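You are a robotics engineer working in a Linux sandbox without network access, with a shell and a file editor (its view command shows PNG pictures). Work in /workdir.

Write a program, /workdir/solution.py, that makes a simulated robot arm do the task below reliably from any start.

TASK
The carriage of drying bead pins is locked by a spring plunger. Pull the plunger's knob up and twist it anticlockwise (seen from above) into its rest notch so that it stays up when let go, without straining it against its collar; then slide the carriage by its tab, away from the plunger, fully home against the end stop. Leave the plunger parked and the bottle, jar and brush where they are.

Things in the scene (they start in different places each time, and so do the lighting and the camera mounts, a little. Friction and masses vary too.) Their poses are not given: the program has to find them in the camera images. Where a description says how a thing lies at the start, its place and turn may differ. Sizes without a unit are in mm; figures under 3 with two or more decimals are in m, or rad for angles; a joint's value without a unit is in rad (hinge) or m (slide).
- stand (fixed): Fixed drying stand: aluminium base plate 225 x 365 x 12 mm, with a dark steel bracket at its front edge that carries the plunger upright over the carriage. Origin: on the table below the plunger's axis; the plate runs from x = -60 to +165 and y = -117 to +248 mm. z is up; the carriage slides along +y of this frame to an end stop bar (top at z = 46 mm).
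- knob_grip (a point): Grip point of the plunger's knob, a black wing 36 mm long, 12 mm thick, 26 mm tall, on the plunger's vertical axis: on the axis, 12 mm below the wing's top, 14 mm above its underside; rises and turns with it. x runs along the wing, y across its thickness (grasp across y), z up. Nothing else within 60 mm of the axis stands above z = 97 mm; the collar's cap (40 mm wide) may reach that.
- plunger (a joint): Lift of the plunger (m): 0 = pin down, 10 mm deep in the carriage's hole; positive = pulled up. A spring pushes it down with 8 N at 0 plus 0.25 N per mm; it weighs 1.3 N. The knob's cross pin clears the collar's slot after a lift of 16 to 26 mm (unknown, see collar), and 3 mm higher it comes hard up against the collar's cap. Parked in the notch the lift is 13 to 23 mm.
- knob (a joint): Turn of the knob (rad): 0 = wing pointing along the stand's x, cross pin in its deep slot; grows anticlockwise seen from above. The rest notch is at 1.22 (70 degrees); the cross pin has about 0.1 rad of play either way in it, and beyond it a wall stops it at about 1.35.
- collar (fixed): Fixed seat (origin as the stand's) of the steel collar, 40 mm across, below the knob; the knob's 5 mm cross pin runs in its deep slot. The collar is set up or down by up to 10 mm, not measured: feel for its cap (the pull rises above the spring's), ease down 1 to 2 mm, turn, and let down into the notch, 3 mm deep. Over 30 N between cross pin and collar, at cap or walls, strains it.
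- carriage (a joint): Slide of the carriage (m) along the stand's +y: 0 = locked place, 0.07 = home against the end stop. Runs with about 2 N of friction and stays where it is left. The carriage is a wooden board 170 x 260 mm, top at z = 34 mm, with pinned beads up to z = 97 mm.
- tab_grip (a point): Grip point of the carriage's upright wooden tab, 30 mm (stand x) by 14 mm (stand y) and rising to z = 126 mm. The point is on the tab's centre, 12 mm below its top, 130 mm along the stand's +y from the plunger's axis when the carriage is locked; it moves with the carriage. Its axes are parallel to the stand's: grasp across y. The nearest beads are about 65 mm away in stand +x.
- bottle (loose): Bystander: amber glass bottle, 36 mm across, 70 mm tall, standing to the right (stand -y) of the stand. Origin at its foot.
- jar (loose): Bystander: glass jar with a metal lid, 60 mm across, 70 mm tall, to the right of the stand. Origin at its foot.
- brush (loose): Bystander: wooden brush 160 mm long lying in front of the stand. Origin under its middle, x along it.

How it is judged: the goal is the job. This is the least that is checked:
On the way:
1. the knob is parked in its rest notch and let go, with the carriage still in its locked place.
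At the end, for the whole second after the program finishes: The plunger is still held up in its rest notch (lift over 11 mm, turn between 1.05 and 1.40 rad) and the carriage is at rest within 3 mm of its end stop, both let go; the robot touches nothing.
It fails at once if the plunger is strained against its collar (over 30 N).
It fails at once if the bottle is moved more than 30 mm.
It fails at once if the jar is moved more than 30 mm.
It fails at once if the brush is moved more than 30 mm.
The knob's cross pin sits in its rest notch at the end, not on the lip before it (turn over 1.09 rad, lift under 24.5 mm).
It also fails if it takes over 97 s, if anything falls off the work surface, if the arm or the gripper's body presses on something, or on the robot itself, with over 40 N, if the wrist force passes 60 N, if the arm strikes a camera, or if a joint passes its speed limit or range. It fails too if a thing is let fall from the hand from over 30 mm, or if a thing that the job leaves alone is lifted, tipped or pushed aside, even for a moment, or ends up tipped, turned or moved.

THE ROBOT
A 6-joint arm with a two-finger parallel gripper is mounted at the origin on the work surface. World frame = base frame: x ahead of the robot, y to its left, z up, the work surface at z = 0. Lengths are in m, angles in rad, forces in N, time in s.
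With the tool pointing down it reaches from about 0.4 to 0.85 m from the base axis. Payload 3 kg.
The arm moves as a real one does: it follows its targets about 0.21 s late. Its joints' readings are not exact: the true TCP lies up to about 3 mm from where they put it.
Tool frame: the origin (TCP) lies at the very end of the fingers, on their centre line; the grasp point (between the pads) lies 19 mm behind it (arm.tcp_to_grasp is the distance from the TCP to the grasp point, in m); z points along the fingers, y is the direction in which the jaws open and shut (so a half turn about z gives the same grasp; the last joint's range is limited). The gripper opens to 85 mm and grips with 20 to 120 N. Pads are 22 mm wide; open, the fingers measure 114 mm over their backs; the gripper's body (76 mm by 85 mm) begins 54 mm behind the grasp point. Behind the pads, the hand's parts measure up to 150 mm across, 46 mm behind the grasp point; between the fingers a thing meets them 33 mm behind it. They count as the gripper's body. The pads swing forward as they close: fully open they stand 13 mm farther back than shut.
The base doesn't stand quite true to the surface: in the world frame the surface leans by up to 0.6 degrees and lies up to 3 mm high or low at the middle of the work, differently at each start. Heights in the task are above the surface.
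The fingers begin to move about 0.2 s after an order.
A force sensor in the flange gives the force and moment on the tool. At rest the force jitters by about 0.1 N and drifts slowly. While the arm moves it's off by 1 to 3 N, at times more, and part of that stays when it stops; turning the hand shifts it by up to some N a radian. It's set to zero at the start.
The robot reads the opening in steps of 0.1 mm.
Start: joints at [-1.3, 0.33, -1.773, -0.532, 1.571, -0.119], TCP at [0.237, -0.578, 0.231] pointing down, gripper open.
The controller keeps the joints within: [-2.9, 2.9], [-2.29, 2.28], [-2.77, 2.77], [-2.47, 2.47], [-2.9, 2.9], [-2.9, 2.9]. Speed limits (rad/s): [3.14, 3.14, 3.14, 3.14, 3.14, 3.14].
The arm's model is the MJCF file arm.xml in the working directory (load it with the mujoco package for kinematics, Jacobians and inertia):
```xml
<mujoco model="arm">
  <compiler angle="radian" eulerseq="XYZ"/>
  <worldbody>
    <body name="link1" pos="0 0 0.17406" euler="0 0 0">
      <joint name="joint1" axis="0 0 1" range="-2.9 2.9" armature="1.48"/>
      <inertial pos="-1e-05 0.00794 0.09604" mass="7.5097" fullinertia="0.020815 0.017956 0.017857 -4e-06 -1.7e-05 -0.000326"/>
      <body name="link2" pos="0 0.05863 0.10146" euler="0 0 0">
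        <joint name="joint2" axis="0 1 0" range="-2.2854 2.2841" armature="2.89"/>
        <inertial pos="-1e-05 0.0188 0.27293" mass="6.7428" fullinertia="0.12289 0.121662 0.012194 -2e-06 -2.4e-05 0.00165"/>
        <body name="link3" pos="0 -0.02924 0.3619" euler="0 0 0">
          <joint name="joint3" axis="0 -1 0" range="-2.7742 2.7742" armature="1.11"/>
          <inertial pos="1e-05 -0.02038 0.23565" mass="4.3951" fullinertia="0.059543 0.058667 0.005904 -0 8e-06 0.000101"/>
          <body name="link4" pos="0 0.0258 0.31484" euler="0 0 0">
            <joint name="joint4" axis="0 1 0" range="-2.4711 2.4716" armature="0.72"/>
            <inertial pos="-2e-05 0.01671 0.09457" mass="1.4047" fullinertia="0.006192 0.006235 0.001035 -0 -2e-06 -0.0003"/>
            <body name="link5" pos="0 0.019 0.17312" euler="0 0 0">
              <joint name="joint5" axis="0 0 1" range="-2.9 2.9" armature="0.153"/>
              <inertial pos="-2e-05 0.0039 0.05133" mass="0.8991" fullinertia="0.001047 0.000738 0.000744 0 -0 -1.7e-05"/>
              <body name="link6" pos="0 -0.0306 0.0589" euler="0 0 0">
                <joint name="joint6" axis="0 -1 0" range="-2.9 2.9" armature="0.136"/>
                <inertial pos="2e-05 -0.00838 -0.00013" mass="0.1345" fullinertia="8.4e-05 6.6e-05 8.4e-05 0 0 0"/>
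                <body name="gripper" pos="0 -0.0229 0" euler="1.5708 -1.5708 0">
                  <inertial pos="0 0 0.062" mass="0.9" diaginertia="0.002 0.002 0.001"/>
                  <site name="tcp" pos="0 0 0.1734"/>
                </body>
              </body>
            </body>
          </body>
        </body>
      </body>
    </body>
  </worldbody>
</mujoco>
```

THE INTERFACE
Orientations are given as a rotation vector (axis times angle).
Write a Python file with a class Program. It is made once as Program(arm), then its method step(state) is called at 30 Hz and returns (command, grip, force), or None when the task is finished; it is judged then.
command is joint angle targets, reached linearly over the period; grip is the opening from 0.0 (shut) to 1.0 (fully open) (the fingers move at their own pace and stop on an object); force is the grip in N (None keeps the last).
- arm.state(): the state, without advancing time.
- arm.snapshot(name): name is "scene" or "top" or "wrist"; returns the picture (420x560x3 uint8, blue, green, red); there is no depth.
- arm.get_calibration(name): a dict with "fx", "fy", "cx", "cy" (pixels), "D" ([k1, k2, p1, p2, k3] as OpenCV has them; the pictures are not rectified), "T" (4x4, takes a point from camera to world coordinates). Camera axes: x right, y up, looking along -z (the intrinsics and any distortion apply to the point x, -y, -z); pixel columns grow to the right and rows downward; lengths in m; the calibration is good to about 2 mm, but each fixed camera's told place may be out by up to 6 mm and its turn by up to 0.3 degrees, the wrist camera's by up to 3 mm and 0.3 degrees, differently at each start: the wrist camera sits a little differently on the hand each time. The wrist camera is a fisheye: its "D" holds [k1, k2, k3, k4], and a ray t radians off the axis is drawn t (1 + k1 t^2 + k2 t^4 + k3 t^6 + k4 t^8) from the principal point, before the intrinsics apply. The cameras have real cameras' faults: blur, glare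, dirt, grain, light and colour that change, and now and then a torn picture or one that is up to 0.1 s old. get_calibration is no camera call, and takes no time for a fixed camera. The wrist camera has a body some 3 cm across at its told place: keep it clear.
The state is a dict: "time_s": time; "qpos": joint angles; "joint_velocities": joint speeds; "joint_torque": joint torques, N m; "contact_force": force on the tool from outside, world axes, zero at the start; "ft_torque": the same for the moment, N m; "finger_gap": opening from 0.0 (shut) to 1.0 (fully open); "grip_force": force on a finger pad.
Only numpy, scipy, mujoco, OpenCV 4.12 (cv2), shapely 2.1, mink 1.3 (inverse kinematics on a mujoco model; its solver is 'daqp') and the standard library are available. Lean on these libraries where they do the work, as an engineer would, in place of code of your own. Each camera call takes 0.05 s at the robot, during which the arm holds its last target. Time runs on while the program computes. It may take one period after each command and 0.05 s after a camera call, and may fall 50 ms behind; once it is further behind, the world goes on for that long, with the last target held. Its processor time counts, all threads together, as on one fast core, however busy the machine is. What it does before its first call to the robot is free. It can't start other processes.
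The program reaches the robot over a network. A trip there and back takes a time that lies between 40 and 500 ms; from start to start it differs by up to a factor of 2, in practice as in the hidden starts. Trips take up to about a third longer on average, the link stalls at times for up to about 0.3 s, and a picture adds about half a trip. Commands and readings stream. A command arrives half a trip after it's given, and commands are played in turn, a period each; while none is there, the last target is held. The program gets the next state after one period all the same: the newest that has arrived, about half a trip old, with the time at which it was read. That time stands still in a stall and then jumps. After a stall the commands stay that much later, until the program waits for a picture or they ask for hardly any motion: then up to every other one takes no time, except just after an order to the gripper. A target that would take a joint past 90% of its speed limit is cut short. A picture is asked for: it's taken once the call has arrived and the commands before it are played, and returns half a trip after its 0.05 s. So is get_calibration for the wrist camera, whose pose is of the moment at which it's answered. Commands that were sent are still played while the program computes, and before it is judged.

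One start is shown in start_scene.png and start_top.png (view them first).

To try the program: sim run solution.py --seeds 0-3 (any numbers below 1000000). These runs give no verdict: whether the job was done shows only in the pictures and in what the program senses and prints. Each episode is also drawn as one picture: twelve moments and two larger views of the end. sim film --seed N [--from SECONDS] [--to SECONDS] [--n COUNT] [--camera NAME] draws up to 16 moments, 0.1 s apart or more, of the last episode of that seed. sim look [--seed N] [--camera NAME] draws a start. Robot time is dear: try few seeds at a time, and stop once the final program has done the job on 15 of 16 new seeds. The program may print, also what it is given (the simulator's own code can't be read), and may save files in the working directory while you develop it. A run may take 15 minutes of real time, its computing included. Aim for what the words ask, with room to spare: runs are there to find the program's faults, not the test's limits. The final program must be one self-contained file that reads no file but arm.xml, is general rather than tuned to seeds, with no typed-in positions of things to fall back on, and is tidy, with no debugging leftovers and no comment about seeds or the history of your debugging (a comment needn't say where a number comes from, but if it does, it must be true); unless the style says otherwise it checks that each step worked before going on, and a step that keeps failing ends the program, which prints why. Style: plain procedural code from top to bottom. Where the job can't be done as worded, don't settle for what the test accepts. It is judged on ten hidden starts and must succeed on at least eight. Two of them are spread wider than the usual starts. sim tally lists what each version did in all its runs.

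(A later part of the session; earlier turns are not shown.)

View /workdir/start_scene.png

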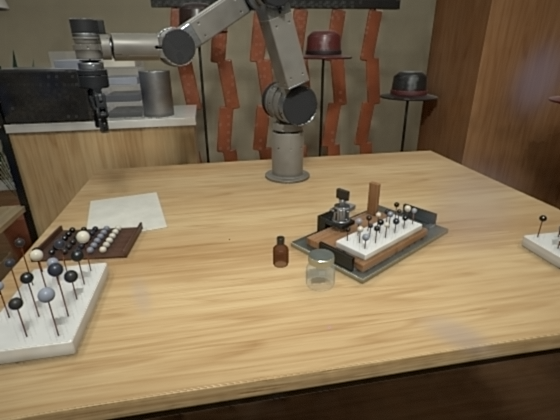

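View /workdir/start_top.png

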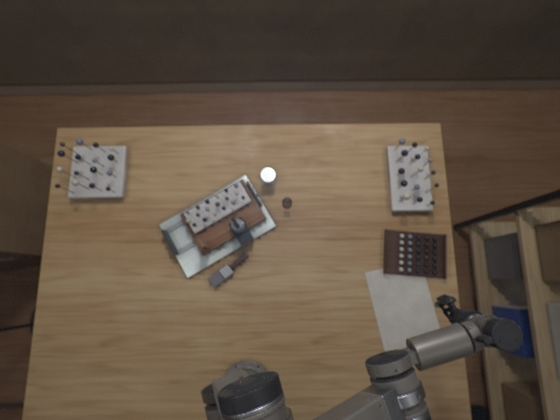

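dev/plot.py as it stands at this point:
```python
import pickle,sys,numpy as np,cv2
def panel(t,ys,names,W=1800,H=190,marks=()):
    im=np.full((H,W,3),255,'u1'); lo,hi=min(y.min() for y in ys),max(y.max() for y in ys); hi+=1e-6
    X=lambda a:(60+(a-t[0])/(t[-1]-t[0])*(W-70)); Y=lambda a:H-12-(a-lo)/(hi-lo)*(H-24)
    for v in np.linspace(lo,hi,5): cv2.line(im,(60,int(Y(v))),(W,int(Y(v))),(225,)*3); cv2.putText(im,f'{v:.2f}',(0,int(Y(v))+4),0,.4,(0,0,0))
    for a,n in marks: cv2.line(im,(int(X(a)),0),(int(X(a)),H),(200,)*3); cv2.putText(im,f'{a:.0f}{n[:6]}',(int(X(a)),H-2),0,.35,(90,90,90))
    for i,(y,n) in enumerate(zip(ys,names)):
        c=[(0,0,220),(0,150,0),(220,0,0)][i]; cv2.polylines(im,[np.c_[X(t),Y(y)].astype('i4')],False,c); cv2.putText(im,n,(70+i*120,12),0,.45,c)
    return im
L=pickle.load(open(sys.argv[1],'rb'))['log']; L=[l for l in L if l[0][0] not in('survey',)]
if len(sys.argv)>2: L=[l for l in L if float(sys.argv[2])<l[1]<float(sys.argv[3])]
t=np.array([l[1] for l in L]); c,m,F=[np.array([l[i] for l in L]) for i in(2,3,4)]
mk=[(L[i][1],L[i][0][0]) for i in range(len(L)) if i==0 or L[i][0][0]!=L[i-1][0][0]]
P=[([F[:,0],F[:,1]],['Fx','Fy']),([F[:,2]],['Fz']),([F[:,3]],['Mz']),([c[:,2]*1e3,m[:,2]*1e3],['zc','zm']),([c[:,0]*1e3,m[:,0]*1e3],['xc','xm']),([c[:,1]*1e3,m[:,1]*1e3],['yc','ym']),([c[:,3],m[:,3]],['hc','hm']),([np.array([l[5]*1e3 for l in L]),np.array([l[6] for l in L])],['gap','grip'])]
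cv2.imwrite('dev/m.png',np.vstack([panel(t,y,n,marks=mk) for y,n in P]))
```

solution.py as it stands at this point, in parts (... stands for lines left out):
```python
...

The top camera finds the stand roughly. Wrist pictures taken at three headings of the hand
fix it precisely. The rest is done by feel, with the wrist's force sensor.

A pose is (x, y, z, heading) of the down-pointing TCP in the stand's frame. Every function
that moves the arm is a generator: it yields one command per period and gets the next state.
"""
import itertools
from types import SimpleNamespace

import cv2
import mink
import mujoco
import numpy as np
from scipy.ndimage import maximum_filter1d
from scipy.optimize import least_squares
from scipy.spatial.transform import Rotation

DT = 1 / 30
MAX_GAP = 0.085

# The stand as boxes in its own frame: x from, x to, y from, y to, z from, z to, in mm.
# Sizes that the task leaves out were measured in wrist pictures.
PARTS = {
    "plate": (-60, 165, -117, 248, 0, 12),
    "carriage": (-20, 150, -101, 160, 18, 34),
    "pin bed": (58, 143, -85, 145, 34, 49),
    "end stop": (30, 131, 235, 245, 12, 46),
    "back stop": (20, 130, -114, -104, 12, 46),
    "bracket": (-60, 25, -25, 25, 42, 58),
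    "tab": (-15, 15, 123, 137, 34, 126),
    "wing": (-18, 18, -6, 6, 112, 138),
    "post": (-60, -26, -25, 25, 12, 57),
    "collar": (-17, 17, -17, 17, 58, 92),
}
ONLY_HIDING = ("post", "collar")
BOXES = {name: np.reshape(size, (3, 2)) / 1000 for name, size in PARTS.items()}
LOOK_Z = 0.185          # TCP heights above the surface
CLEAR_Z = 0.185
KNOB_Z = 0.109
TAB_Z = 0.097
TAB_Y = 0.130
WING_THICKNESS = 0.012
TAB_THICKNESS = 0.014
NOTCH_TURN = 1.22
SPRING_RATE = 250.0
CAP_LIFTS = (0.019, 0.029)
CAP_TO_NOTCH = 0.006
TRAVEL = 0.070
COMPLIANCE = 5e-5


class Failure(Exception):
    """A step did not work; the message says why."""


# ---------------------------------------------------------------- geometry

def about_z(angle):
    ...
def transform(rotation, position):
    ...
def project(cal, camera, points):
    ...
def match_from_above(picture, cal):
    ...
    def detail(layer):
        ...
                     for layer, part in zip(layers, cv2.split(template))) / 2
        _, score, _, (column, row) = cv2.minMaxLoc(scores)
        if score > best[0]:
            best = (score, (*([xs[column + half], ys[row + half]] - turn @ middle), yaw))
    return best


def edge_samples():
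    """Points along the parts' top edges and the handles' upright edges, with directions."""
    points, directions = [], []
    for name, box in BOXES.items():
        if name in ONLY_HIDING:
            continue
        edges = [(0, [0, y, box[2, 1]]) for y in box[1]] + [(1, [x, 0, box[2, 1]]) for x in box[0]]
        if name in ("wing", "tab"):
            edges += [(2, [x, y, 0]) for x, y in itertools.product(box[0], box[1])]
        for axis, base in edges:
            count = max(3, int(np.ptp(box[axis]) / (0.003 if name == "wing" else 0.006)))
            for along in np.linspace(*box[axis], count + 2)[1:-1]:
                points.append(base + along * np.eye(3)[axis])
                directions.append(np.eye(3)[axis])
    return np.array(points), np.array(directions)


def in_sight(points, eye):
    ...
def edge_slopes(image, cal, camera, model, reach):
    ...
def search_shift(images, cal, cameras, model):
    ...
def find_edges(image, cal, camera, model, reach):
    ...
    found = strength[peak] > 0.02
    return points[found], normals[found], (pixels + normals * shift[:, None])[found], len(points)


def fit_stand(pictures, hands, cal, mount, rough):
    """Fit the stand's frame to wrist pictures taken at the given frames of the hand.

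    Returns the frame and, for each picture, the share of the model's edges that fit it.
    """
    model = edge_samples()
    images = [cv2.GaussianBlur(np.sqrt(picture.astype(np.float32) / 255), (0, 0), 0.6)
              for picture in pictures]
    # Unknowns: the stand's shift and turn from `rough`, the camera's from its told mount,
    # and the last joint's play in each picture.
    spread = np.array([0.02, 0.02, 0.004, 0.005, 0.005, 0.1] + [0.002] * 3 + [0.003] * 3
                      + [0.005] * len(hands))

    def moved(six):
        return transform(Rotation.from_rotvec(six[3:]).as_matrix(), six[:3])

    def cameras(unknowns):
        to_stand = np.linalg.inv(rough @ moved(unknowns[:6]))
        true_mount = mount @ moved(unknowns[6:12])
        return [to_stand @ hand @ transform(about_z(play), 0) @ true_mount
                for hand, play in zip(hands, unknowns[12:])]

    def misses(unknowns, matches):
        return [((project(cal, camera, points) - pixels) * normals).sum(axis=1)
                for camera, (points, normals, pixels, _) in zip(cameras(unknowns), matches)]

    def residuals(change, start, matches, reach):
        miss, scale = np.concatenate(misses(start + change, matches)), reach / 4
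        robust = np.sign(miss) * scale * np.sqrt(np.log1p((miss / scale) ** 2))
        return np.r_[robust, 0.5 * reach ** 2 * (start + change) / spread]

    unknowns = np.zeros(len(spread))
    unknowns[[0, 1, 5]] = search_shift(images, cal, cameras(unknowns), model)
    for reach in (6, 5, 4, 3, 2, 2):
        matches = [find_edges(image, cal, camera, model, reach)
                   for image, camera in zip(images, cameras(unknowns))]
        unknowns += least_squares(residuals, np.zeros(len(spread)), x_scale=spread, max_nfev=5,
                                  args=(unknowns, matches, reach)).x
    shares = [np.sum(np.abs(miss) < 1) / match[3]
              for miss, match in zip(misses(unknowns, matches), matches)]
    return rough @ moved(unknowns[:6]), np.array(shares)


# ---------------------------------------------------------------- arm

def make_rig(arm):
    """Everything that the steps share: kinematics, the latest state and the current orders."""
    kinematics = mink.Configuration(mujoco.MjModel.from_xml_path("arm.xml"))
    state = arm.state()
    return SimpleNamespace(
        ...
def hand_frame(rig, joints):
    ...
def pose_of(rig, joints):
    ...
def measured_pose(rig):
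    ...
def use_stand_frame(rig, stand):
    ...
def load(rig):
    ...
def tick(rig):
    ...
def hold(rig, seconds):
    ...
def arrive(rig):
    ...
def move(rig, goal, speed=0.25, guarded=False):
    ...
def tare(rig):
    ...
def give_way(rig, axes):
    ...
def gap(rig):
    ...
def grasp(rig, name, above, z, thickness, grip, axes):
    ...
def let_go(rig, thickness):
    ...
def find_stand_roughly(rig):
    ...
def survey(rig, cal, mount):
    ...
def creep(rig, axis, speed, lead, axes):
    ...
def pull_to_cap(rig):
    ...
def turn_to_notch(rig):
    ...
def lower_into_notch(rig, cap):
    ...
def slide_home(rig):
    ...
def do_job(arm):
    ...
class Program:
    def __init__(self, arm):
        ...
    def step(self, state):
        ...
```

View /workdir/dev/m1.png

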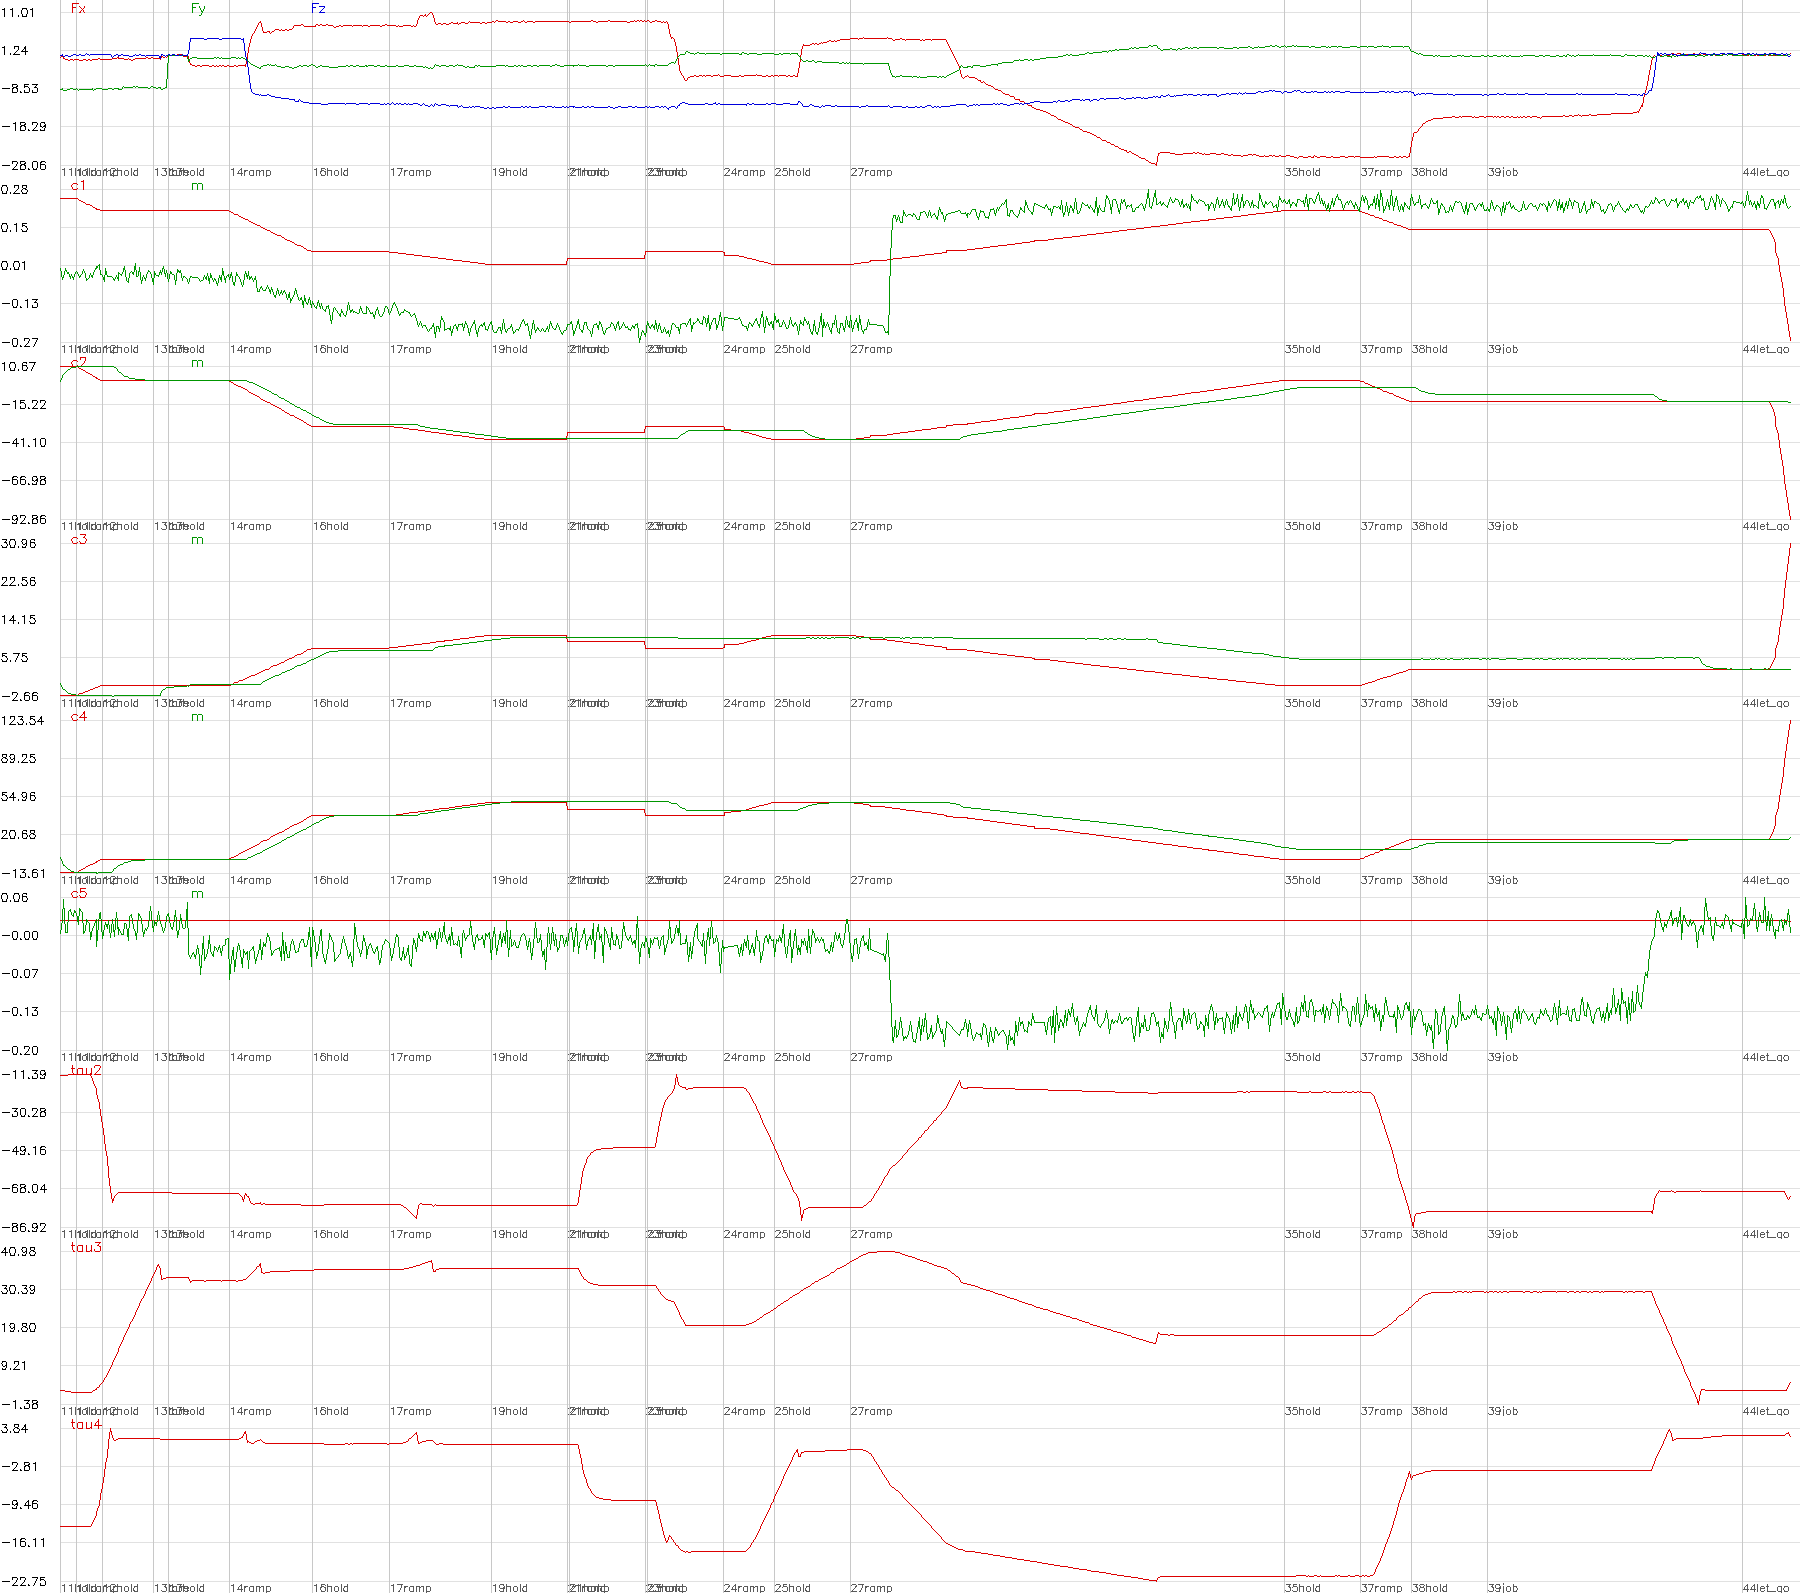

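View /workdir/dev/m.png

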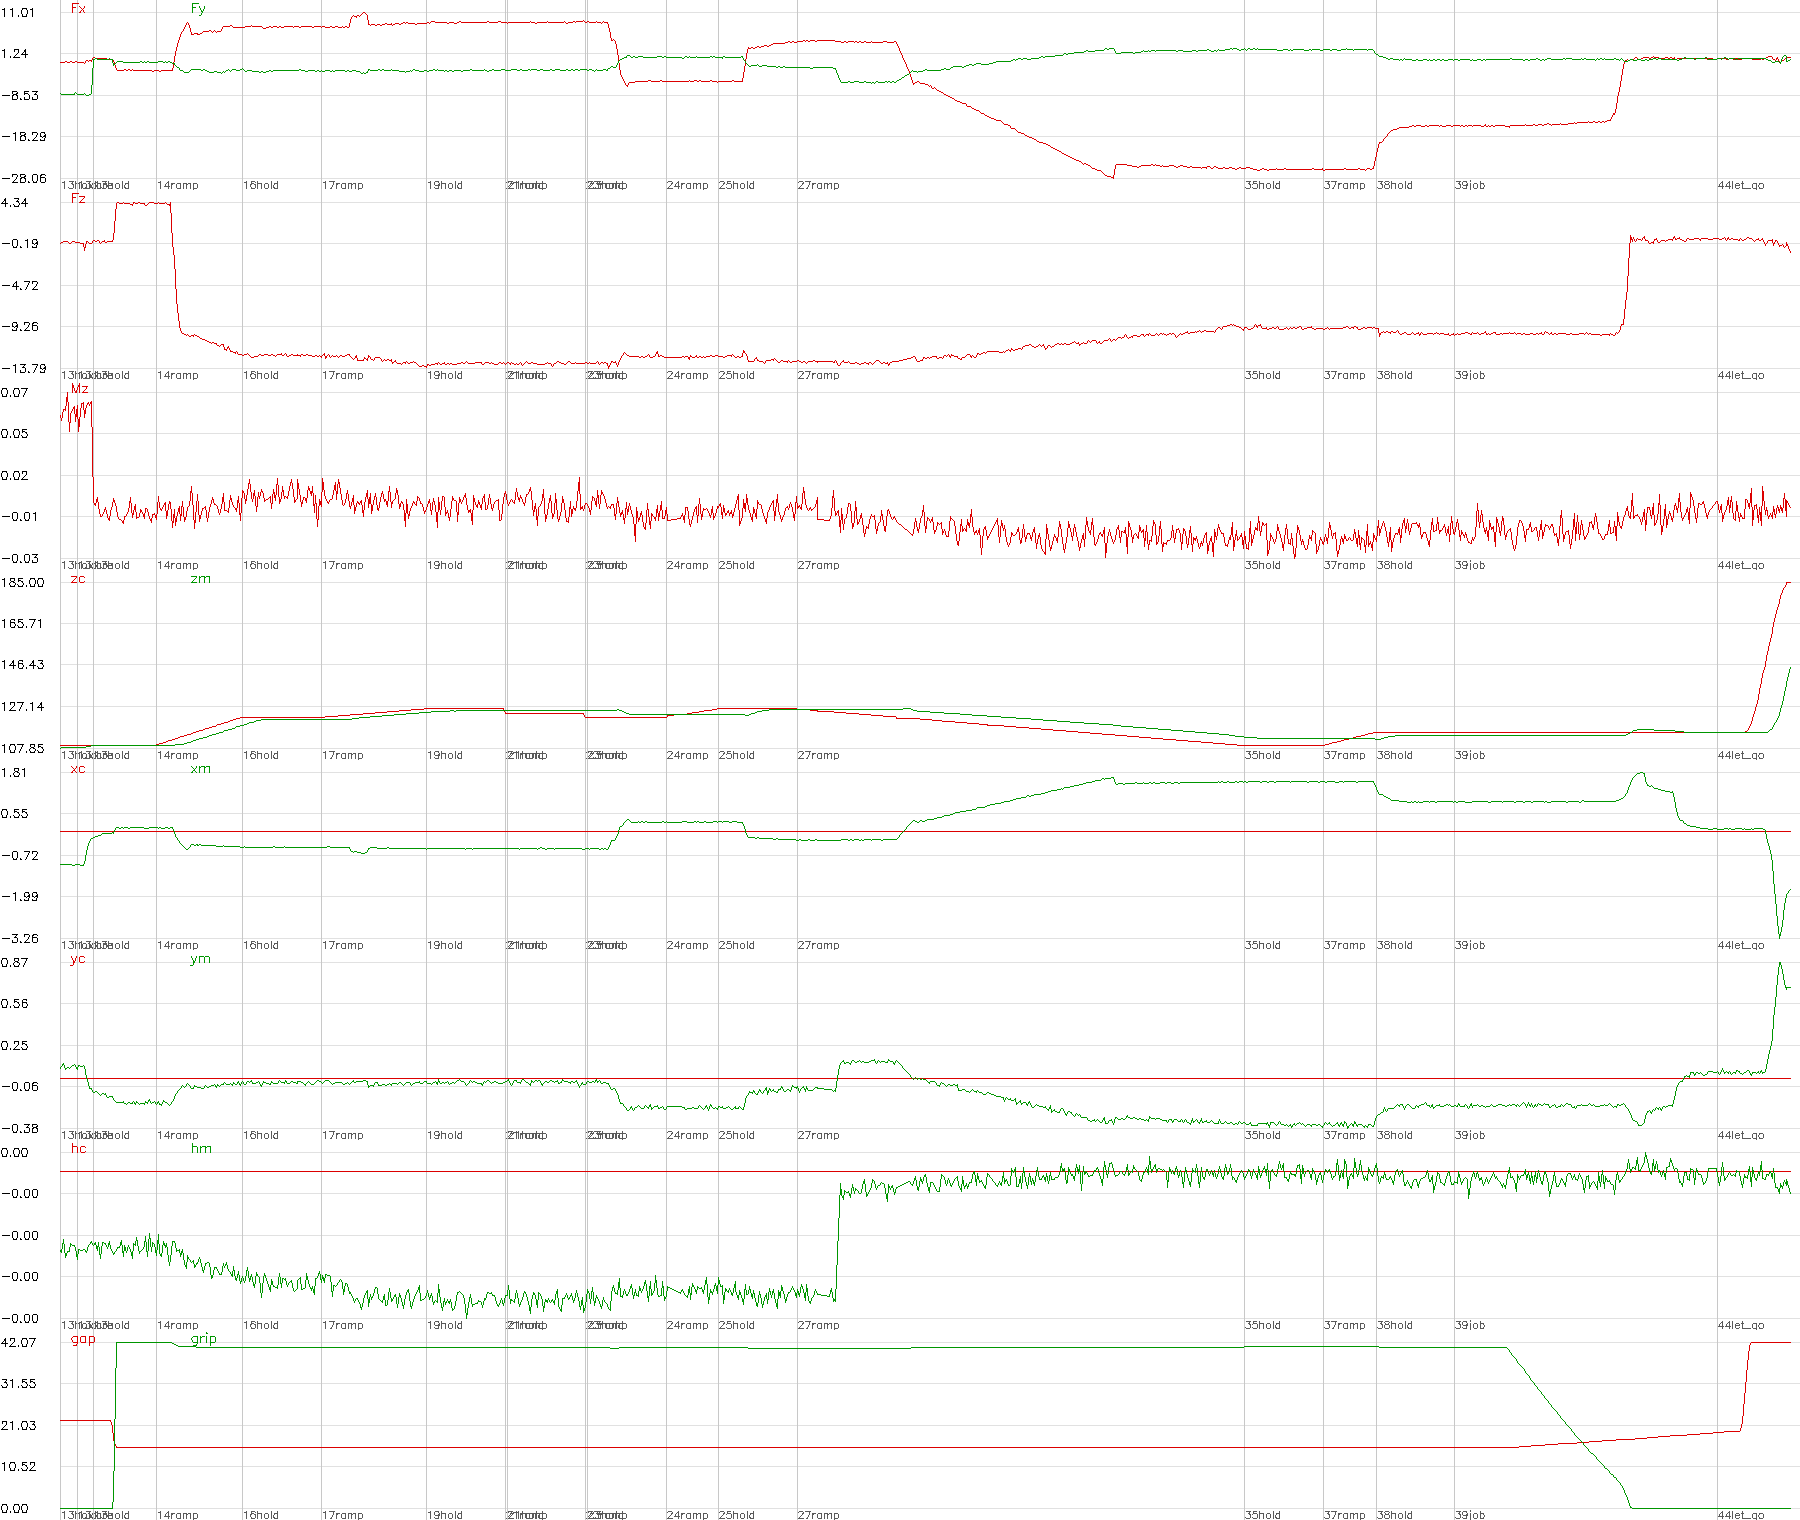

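```bash
cd /workdir; python - <<'E'
s=open('solution.py').read()
s=s[:s.index("# ---------------------------------------------------------------- arm")]
a=s.index("LOOK_Z ="); b=s.index("class Failure")
s=s[:a]+'''CLEAR_Z = 0.185         # heights of the TCP above the surface
KNOB_Z = 0.114
TAB_Z = 0.100
TAB_Y = 0.130
WING_THICKNESS = 0.012
TAB_THICKNESS = 0.014
SPRING_PRELOAD = 9.3    # with the plunger's weight
SPRING_RATE = 250.0
CAP_LIFTS = (0.019, 0.029)
NOTCH_TURN = 1.22
TRAVEL = 0.070


'''+s[b:]
s=s.replace("MAX_GAP = 0.085\n","MAX_GAP = 0.085\nGRIP = 20.0             # the lightest: the pads slip before the hand can strain much\n")
s=s.replace('''def edge_samples():
    """Points along the parts' top edges and the handles' upright edges, with directions."""
    points, directions = [], []
    for name, box in BOXES.items():
        if name in ONLY_HIDING:
            continue
''','''def edge_samples(names):
    """Points along the parts' top edges and the handles' upright edges, with directions."""
    points, directions = [], []
    for name in names:
        box = BOXES[name]
''')
s=s.replace("model = edge_samples()","model = edge_samples(name for name in BOXES if name not in ONLY_HIDING)")
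s=s.replace('''    images = [cv2.GaussianBlur(np.sqrt(picture.astype(np.float32) / 255), (0, 0), 0.6)
              for picture in pictures]
''','''    images = [smoothed(picture) for picture in pictures]
''')
s=s.replace("def edge_samples(",'''def smoothed(picture):
    return cv2.GaussianBlur(np.sqrt(picture.astype(np.float32) / 255), (0, 0), 0.6)


def edge_samples(''')
s=s.replace("Returns the frame and, for each picture, the share of the model's edges that fit it.","Returns the frame, the camera's corrected mount, and the share of edges that fit each picture.")
s=s.replace("return rough @ moved(unknowns[:6]), np.array(shares)","return rough @ moved(unknowns[:6]), mount @ moved(unknowns[6:12]), shares")
s+='''def find_wing(picture, cal, camera):
    """The knob's (turn, lift) at which the wing's edges lie on the most contrast."""
    image, model = smoothed(picture), edge_samples(["wing"])

    def contrast(place):
        seen_from = np.linalg.inv(transform(about_z(place[0]), [0, 0, place[1]])) @ camera
        return np.sqrt(edge_slopes(image, cal, seen_from, model, 1)[-1].max(axis=1)).mean()

    return max(itertools.product(np.arange(-0.1, 1.5, 0.04), np.arange(0, 0.029, 0.002)),
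               key=contrast)


# ---------------------------------------------------------------- arm

def make_rig(arm):
    """Everything that the steps share: kinematics, the latest state and the current orders."""
    state = arm.state()
    rig = SimpleNamespace(
        arm=arm, state=state, cal=arm.get_calibration("wrist"), mount=None,
        kinematics=mink.Configuration(mujoco.MjModel.from_xml_path("arm.xml")),
        task=mink.FrameTask("tcp", "site", 1.0, 1.0), down=np.diag([1.0, -1.0, -1.0]),
        stand=np.eye(4), pose=np.zeros(4), joints=np.array(state["qpos"]), opening=MAX_GAP,
        turning_bias=np.zeros(3), zero=np.zeros(4), stale=0)
    rig.mount = np.linalg.inv(hand_frame(rig, rig.joints)) @ rig.cal["T"]
    return rig


def hand_frame(rig, joints):
    rig.kinematics.update(joints)
    return rig.kinematics.get_transform_frame_to_world("tcp", "site").as_matrix()


def pose_of(rig, joints):
    hand = np.linalg.inv(rig.stand) @ hand_frame(rig, joints)
    turn = hand[:3, :3] @ rig.down.T
    return np.r_[hand[:3, 3], np.arctan2(turn[1, 0], turn[0, 0])]


def measured_pose(rig):
    return pose_of(rig, rig.state["qpos"])


def use_stand_frame(rig, stand):
    rig.stand = stand
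    rig.pose = pose_of(rig, rig.joints)


def gap(rig):
    return rig.state["finger_gap"] * MAX_GAP


def load(rig):
    """Force on the hand along the stand's axes, and the moment about its z."""
    bias = hand_frame(rig, rig.state["qpos"])[:3, :3] @ rig.turning_bias
    axes = rig.stand[:3, :3]
    return np.r_[(rig.state["contact_force"] - bias) @ axes,
                 rig.state["ft_torque"] @ axes[:, 2]] - rig.zero


def tick(rig):
    """Send the commanded pose and opening for one period."""
    goal = rig.stand @ transform(about_z(rig.pose[3]) @ rig.down, rig.pose[:3])
    rig.task.set_target(mink.SE3.from_matrix(goal))
    rig.kinematics.update(rig.joints)
    for _ in range(10):
        rig.kinematics.integrate_inplace(
            mink.solve_ik(rig.kinematics, [rig.task], 1.0, "daqp", 1e-9), 1.0)
        if np.abs(rig.task.compute_error(rig.kinematics)).max() < 1e-5:
            break
    else:
        wanted, rig.pose = rig.pose, pose_of(rig, rig.joints)
        raise Failure(f"the arm cannot reach the pose {wanted.round(3)}")
    rig.joints = rig.kinematics.q.copy()
    state = yield rig.joints, rig.opening / MAX_GAP, GRIP
    rig.stale = rig.stale + 1 if state["time_s"] == rig.state["time_s"] else 0
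    rig.state = state


def hold(rig, seconds):
    """Stay put. Returns the median load over that time."""
    loads = []
    for _ in range(round(seconds / DT)):
        yield from tick(rig)
        loads.append(load(rig))
    return np.median(loads, axis=0)


def wait_until(rig, done, complaint):
    for _ in range(round(4 / DT)):
        if done():
            return
        yield from tick(rig)
    raise Failure(complaint)


def arrive(rig):
    """Wait until the readings show the free hand at the commanded pose."""
    limits = [0.0015, 0.0015, 0.0008, 0.005]
    yield from wait_until(rig, lambda: np.all(np.abs(measured_pose(rig) - rig.pose) < limits),
                          f"the hand does not arrive at {rig.pose.round(3)}")


def move(rig, goal, speed=0.25, max_force=np.inf):
    """Move smoothly in a straight line."""
    start, way = rig.pose.copy(), np.asarray(goal) - rig.pose
    seconds = max(0.5, np.linalg.norm(way[:3]) / speed, abs(way[3]) / 1.2)
    for share in np.linspace(0, 1, round(seconds / DT) + 1)[1:]:
        rig.pose = start + way * share ** 2 * (3 - 2 * share)
        yield from tick(rig)
        if np.linalg.norm(load(rig)[:3]) > max_force:
            raise Failure("the hand met something on its way")


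def move_to_height(rig, z, speed, max_force=np.inf):
    yield from move(rig, [*rig.pose[:2], z, rig.pose[3]], speed, max_force)


def creep(rig, axis, speed):
    """One period of feeling along an axis of the pose; waits while the readings stall."""
    if rig.stale < 3:
        rig.pose[axis] += speed * DT
    yield from tick(rig)


def tare(rig):
    reading = yield from hold(rig, 0.3)
    rig.zero = rig.zero + reading


def look(rig, pose):
    """Take a wrist picture at rest. Returns it and the hand's frame."""
    yield from move(rig, pose)
    yield from arrive(rig)
    yield from hold(rig, 0.3)
    picture = rig.arm.snapshot("wrist")
    rig.state = rig.arm.state()
    return picture, hand_frame(rig, rig.state["qpos"])


def reach_around(rig, y, z, thickness):
    """Bring the open fingers down around the handle at y."""
    rig.opening = thickness + 0.030
    yield from move(rig, [0, y, CLEAR_Z, 0])
    yield from arrive(rig)
    yield from tare(rig)
    yield from move_to_height(rig, z, 0.04, max_force=12)
    yield from arrive(rig)


def close_on(rig, name, thickness):
    rig.opening = thickness + 0.012
    yield from hold(rig, 0.6)
    yield from tare(rig)
    rig.opening = 0.0
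    yield from wait_until(rig, lambda: rig.state["grip_force"] > 0.7 * GRIP,
                          f"the fingers find no {name}")
    yield from hold(rig, 0.3)
    if not thickness - 0.002 < gap(rig) < thickness + 0.009:
        raise Failure(f"the {name} is not square in the fingers (gap {gap(rig) * 1000:.1f} mm)")


def let_go(rig):
    """Ease off the squeeze, so that a held knob slides down gently, then open and rise clear."""
    rig.opening = gap(rig)
    while rig.state["grip_force"] > 0.5 and rig.opening < 0.030:
        rig.opening += 0.0007 * DT
        yield from tick(rig)
    rig.opening = max(rig.opening, 0.044)
    yield from wait_until(rig, lambda: gap(rig) > 0.038, "the fingers do not open")
    yield from move_to_height(rig, CLEAR_Z, 0.06)
    yield from arrive(rig)


# ---------------------------------------------------------------- the job

def find_stand_roughly(rig):
    cal = rig.arm.get_calibration("top")
    for _ in range(3):
        score, (x, y, yaw) = match_from_above(rig.arm.snapshot("top"), cal)
        if score > 0.33:
            break
    else:
        raise Failure(f"the top camera does not show the stand (best match {score:.2f})")
    # Of the two equal grasps, take one that leaves the last joint room for every heading.
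    if np.cos(yaw - np.arctan2(y, x)) < 0.1:
        rig.down = about_z(np.pi) @ rig.down
    use_stand_frame(rig, transform(about_z(yaw), [x, y, 0]))


def survey(rig):
    """Look at the stand with the hand turned three ways, to fix the stand's frame.

    The same stops give the part of the force sensor's bias that turns with the hand.
    """
    for _ in range(3):
        pictures, hands, forces = [], [], []
        for heading in (-1.2, 1.2, 0.0):
            picture, hand = yield from look(rig, [0, 0, CLEAR_Z, heading])
            pictures.append(picture)
            hands.append(hand)
            forces.extend(rig.state["contact_force"][:2])
        turning = np.vstack([np.c_[hand[:2, :2], np.eye(2)] for hand in hands])
        rig.turning_bias[:2] = np.linalg.lstsq(turning, forces, rcond=None)[0][:2]
        stand, mount, shares = fit_stand(pictures, hands, rig.cal, rig.mount, rig.stand)
        use_stand_frame(rig, stand)
        if np.mean(shares) > 0.55:
            print(f"Stand found; {np.mean(shares):.0%} of its edges fit.")
            rig.mount = mount
            return
    raise Failure(f"the stand does not fit the wrist pictures ({np.mean(shares):.0%} of edges)")


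def feel_for_cap(rig, bottom):
    """Creep up until the pull rises above the spring's. Returns the TCP's height there."""
    preloads = []
    while rig.pose[2] < bottom + CAP_LIFTS[1] + 0.007:
        yield from creep(rig, 2, 0.0015)
        z = measured_pose(rig)[2]
        preloads.append(-load(rig)[2] - SPRING_RATE * (z - bottom))
        if preloads[-1] > SPRING_PRELOAD + 15:
            raise Failure("the plunger jams")
        if z > bottom + CAP_LIFTS[0] - 0.002 and min(preloads[-2:]) > np.median(preloads[-90:]) + 3:
            return z
    raise Failure("the collar's cap was not felt")


def turn_to_notch(rig):
    """Turn the knob to the notch. Returns False, turned back, if the cross pin meets a wall."""
    while rig.pose[3] < NOTCH_TURN:
        yield from creep(rig, 3, 0.15 if rig.pose[3] < 0.3 else 0.3)
        if abs(load(rig)[3]) > 0.2:
            yield from move(rig, [*rig.pose[:3], 0])
            yield from hold(rig, 0.5)
            return False
    yield from wait_until(rig, lambda: measured_pose(rig)[3] > NOTCH_TURN - 0.02,
                          "the hand does not turn")
    return True


def park_plunger(rig):
    """Pull the knob up to the cap, turn it, and let it down into the notch.

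    Under a sideways load the joints stick for some mm when they reverse, and may come free at
    any moment. So the command only ever rests at heights that are safe either way.
    """
    # Rising to the grip takes up the joints' friction in the direction of the pull.
    yield from reach_around(rig, 0, KNOB_Z - 0.008, WING_THICKNESS)
    yield from move_to_height(rig, KNOB_Z, 0.010)
    yield from arrive(rig)
    yield from close_on(rig, "knob", WING_THICKNESS)
    bottom = measured_pose(rig)[2]
    yield from move_to_height(rig, bottom + CAP_LIFTS[0] - 0.004, 0.005, max_force=30)
    if -load(rig)[2] < 0.6 * SPRING_PRELOAD:
        raise Failure("the knob slipped out of the fingers")
    for _ in range(3):
        cap = yield from feel_for_cap(rig, bottom)
        rig.pose[2] = cap - 0.0015
        yield from hold(rig, 1.0)
        if (yield from turn_to_notch(rig)):
            break
    else:
        raise Failure("the knob does not turn")
    print(f"Cap felt at a lift of {(cap - bottom) * 1000:.1f} mm; knob turned.")
    # The notch's floor is 6 mm under the cap: stop short, and let the knob slide the rest.
    yield from move_to_height(rig, cap - 0.005, 0.004)
    yield from hold(rig, 0.8)
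    yield from let_go(rig)


def check_parked(rig):
    for heading in (0.0, -0.4, 0.4):
        picture, hand = yield from look(rig, [0, 0, CLEAR_Z, heading])
        turn, lift = find_wing(picture, rig.cal, np.linalg.inv(rig.stand) @ hand @ rig.mount)
        seen = f"turn {turn:.2f} rad, lift {lift * 1000:.0f} mm"
        if abs(turn - NOTCH_TURN) < 0.13 and lift > 0.009:
            print(f"Plunger parked ({seen}).")
            return
    raise Failure(f"the plunger is not parked ({seen})")


def slide_carriage(rig):
    """Slide the carriage by its tab until the end stop is felt."""
    yield from reach_around(rig, TAB_Y, TAB_Z, TAB_THICKNESS)
    yield from close_on(rig, "tab", TAB_THICKNESS)
    # With a little slack between the pads, the hand cannot bind the carriage on its rails.
    rig.opening = gap(rig) + 0.003
    yield from hold(rig, 0.6)
    start = measured_pose(rig)[1]
    while -load(rig)[1] < 8:
        ordered = rig.pose[1] - start
        if ordered > TRAVEL + 0.012:
            raise Failure("the end stop was not felt")
        yield from creep(rig, 1, 0.015 if 0.006 < ordered < TRAVEL - 0.005 else 0.003)
    slid = measured_pose(rig)[1] - start
    rig.pose[1] = start + slid
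    if slid < TRAVEL - 0.001:
        raise Failure(f"the carriage sticks after {slid * 1000:.0f} mm")
    print(f"End stop felt after {slid * 1000:.1f} mm.")
    yield from hold(rig, 0.5)
    yield from let_go(rig)


def do_job(arm):
    rig = make_rig(arm)
    rig.state = yield
    try:
        find_stand_roughly(rig)
        yield from survey(rig)
        yield from park_plunger(rig)
        yield from check_parked(rig)
        yield from slide_carriage(rig)
    except Failure as reason:
        print(f"Stopped: {reason}.")
        if 0 < rig.pose[2] < CLEAR_Z - 0.01:
            with contextlib.suppress(Failure):
                yield from let_go(rig)


class Program:
    def __init__(self, arm):
        self.job = do_job(arm)
        next(self.job)

    def step(self, state):
        try:
            return self.job.send(state)
        except StopIteration:
            return None
'''
s=s.replace("import itertools","import contextlib\nimport itertools")
open('solution.py','w').write(s)
E
sed -i "s/(L\[i\]\[1\],L\[i\]\[0\]\[0\]) for i in range(len(L)) if i==0 or L\[i\]\[0\]\[0\]!=L\[i-1\]\[0\]\[0\]/(L[i][1],L[i][0][:2][-1]) for i in range(len(L)) if i==0 or L[i][0][:2]!=L[i-1][0][:2]/" dev/plot.py dev/j.py
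sed -i "s/stand=S,/stand=S,mount=_RIG[0].mount,/" dev/tail.py
cat solution.py dev/tail.py > dev/run.py; sim run dev/run.py --seeds 0; f=$(ls -t dev/log*|head -1); python dev/plot.py $f 12 90
```

View /workdir/dev/m.png

```text
seed 0: ran (68.03 s, 0.94 s of it while the program computed)
  peaks (forces smoothed over 0.04 s; joint_speed as a share of its limit): {'wrist_N': 39.4, 'joint_speed': 0.56}
  printed:
    Stand found; 79% of its edges fit.
    Cap felt at a lift of 25.8 mm; knob turned.
    Plunger parked (turn 1.22 rad, lift 22 mm).
    End stop felt after 70.8 mm.
    dev/log_0.590_-0.133.pkl
seed 0 drawn, picture: /workdir/pics/film_9_0.png
1 run
```

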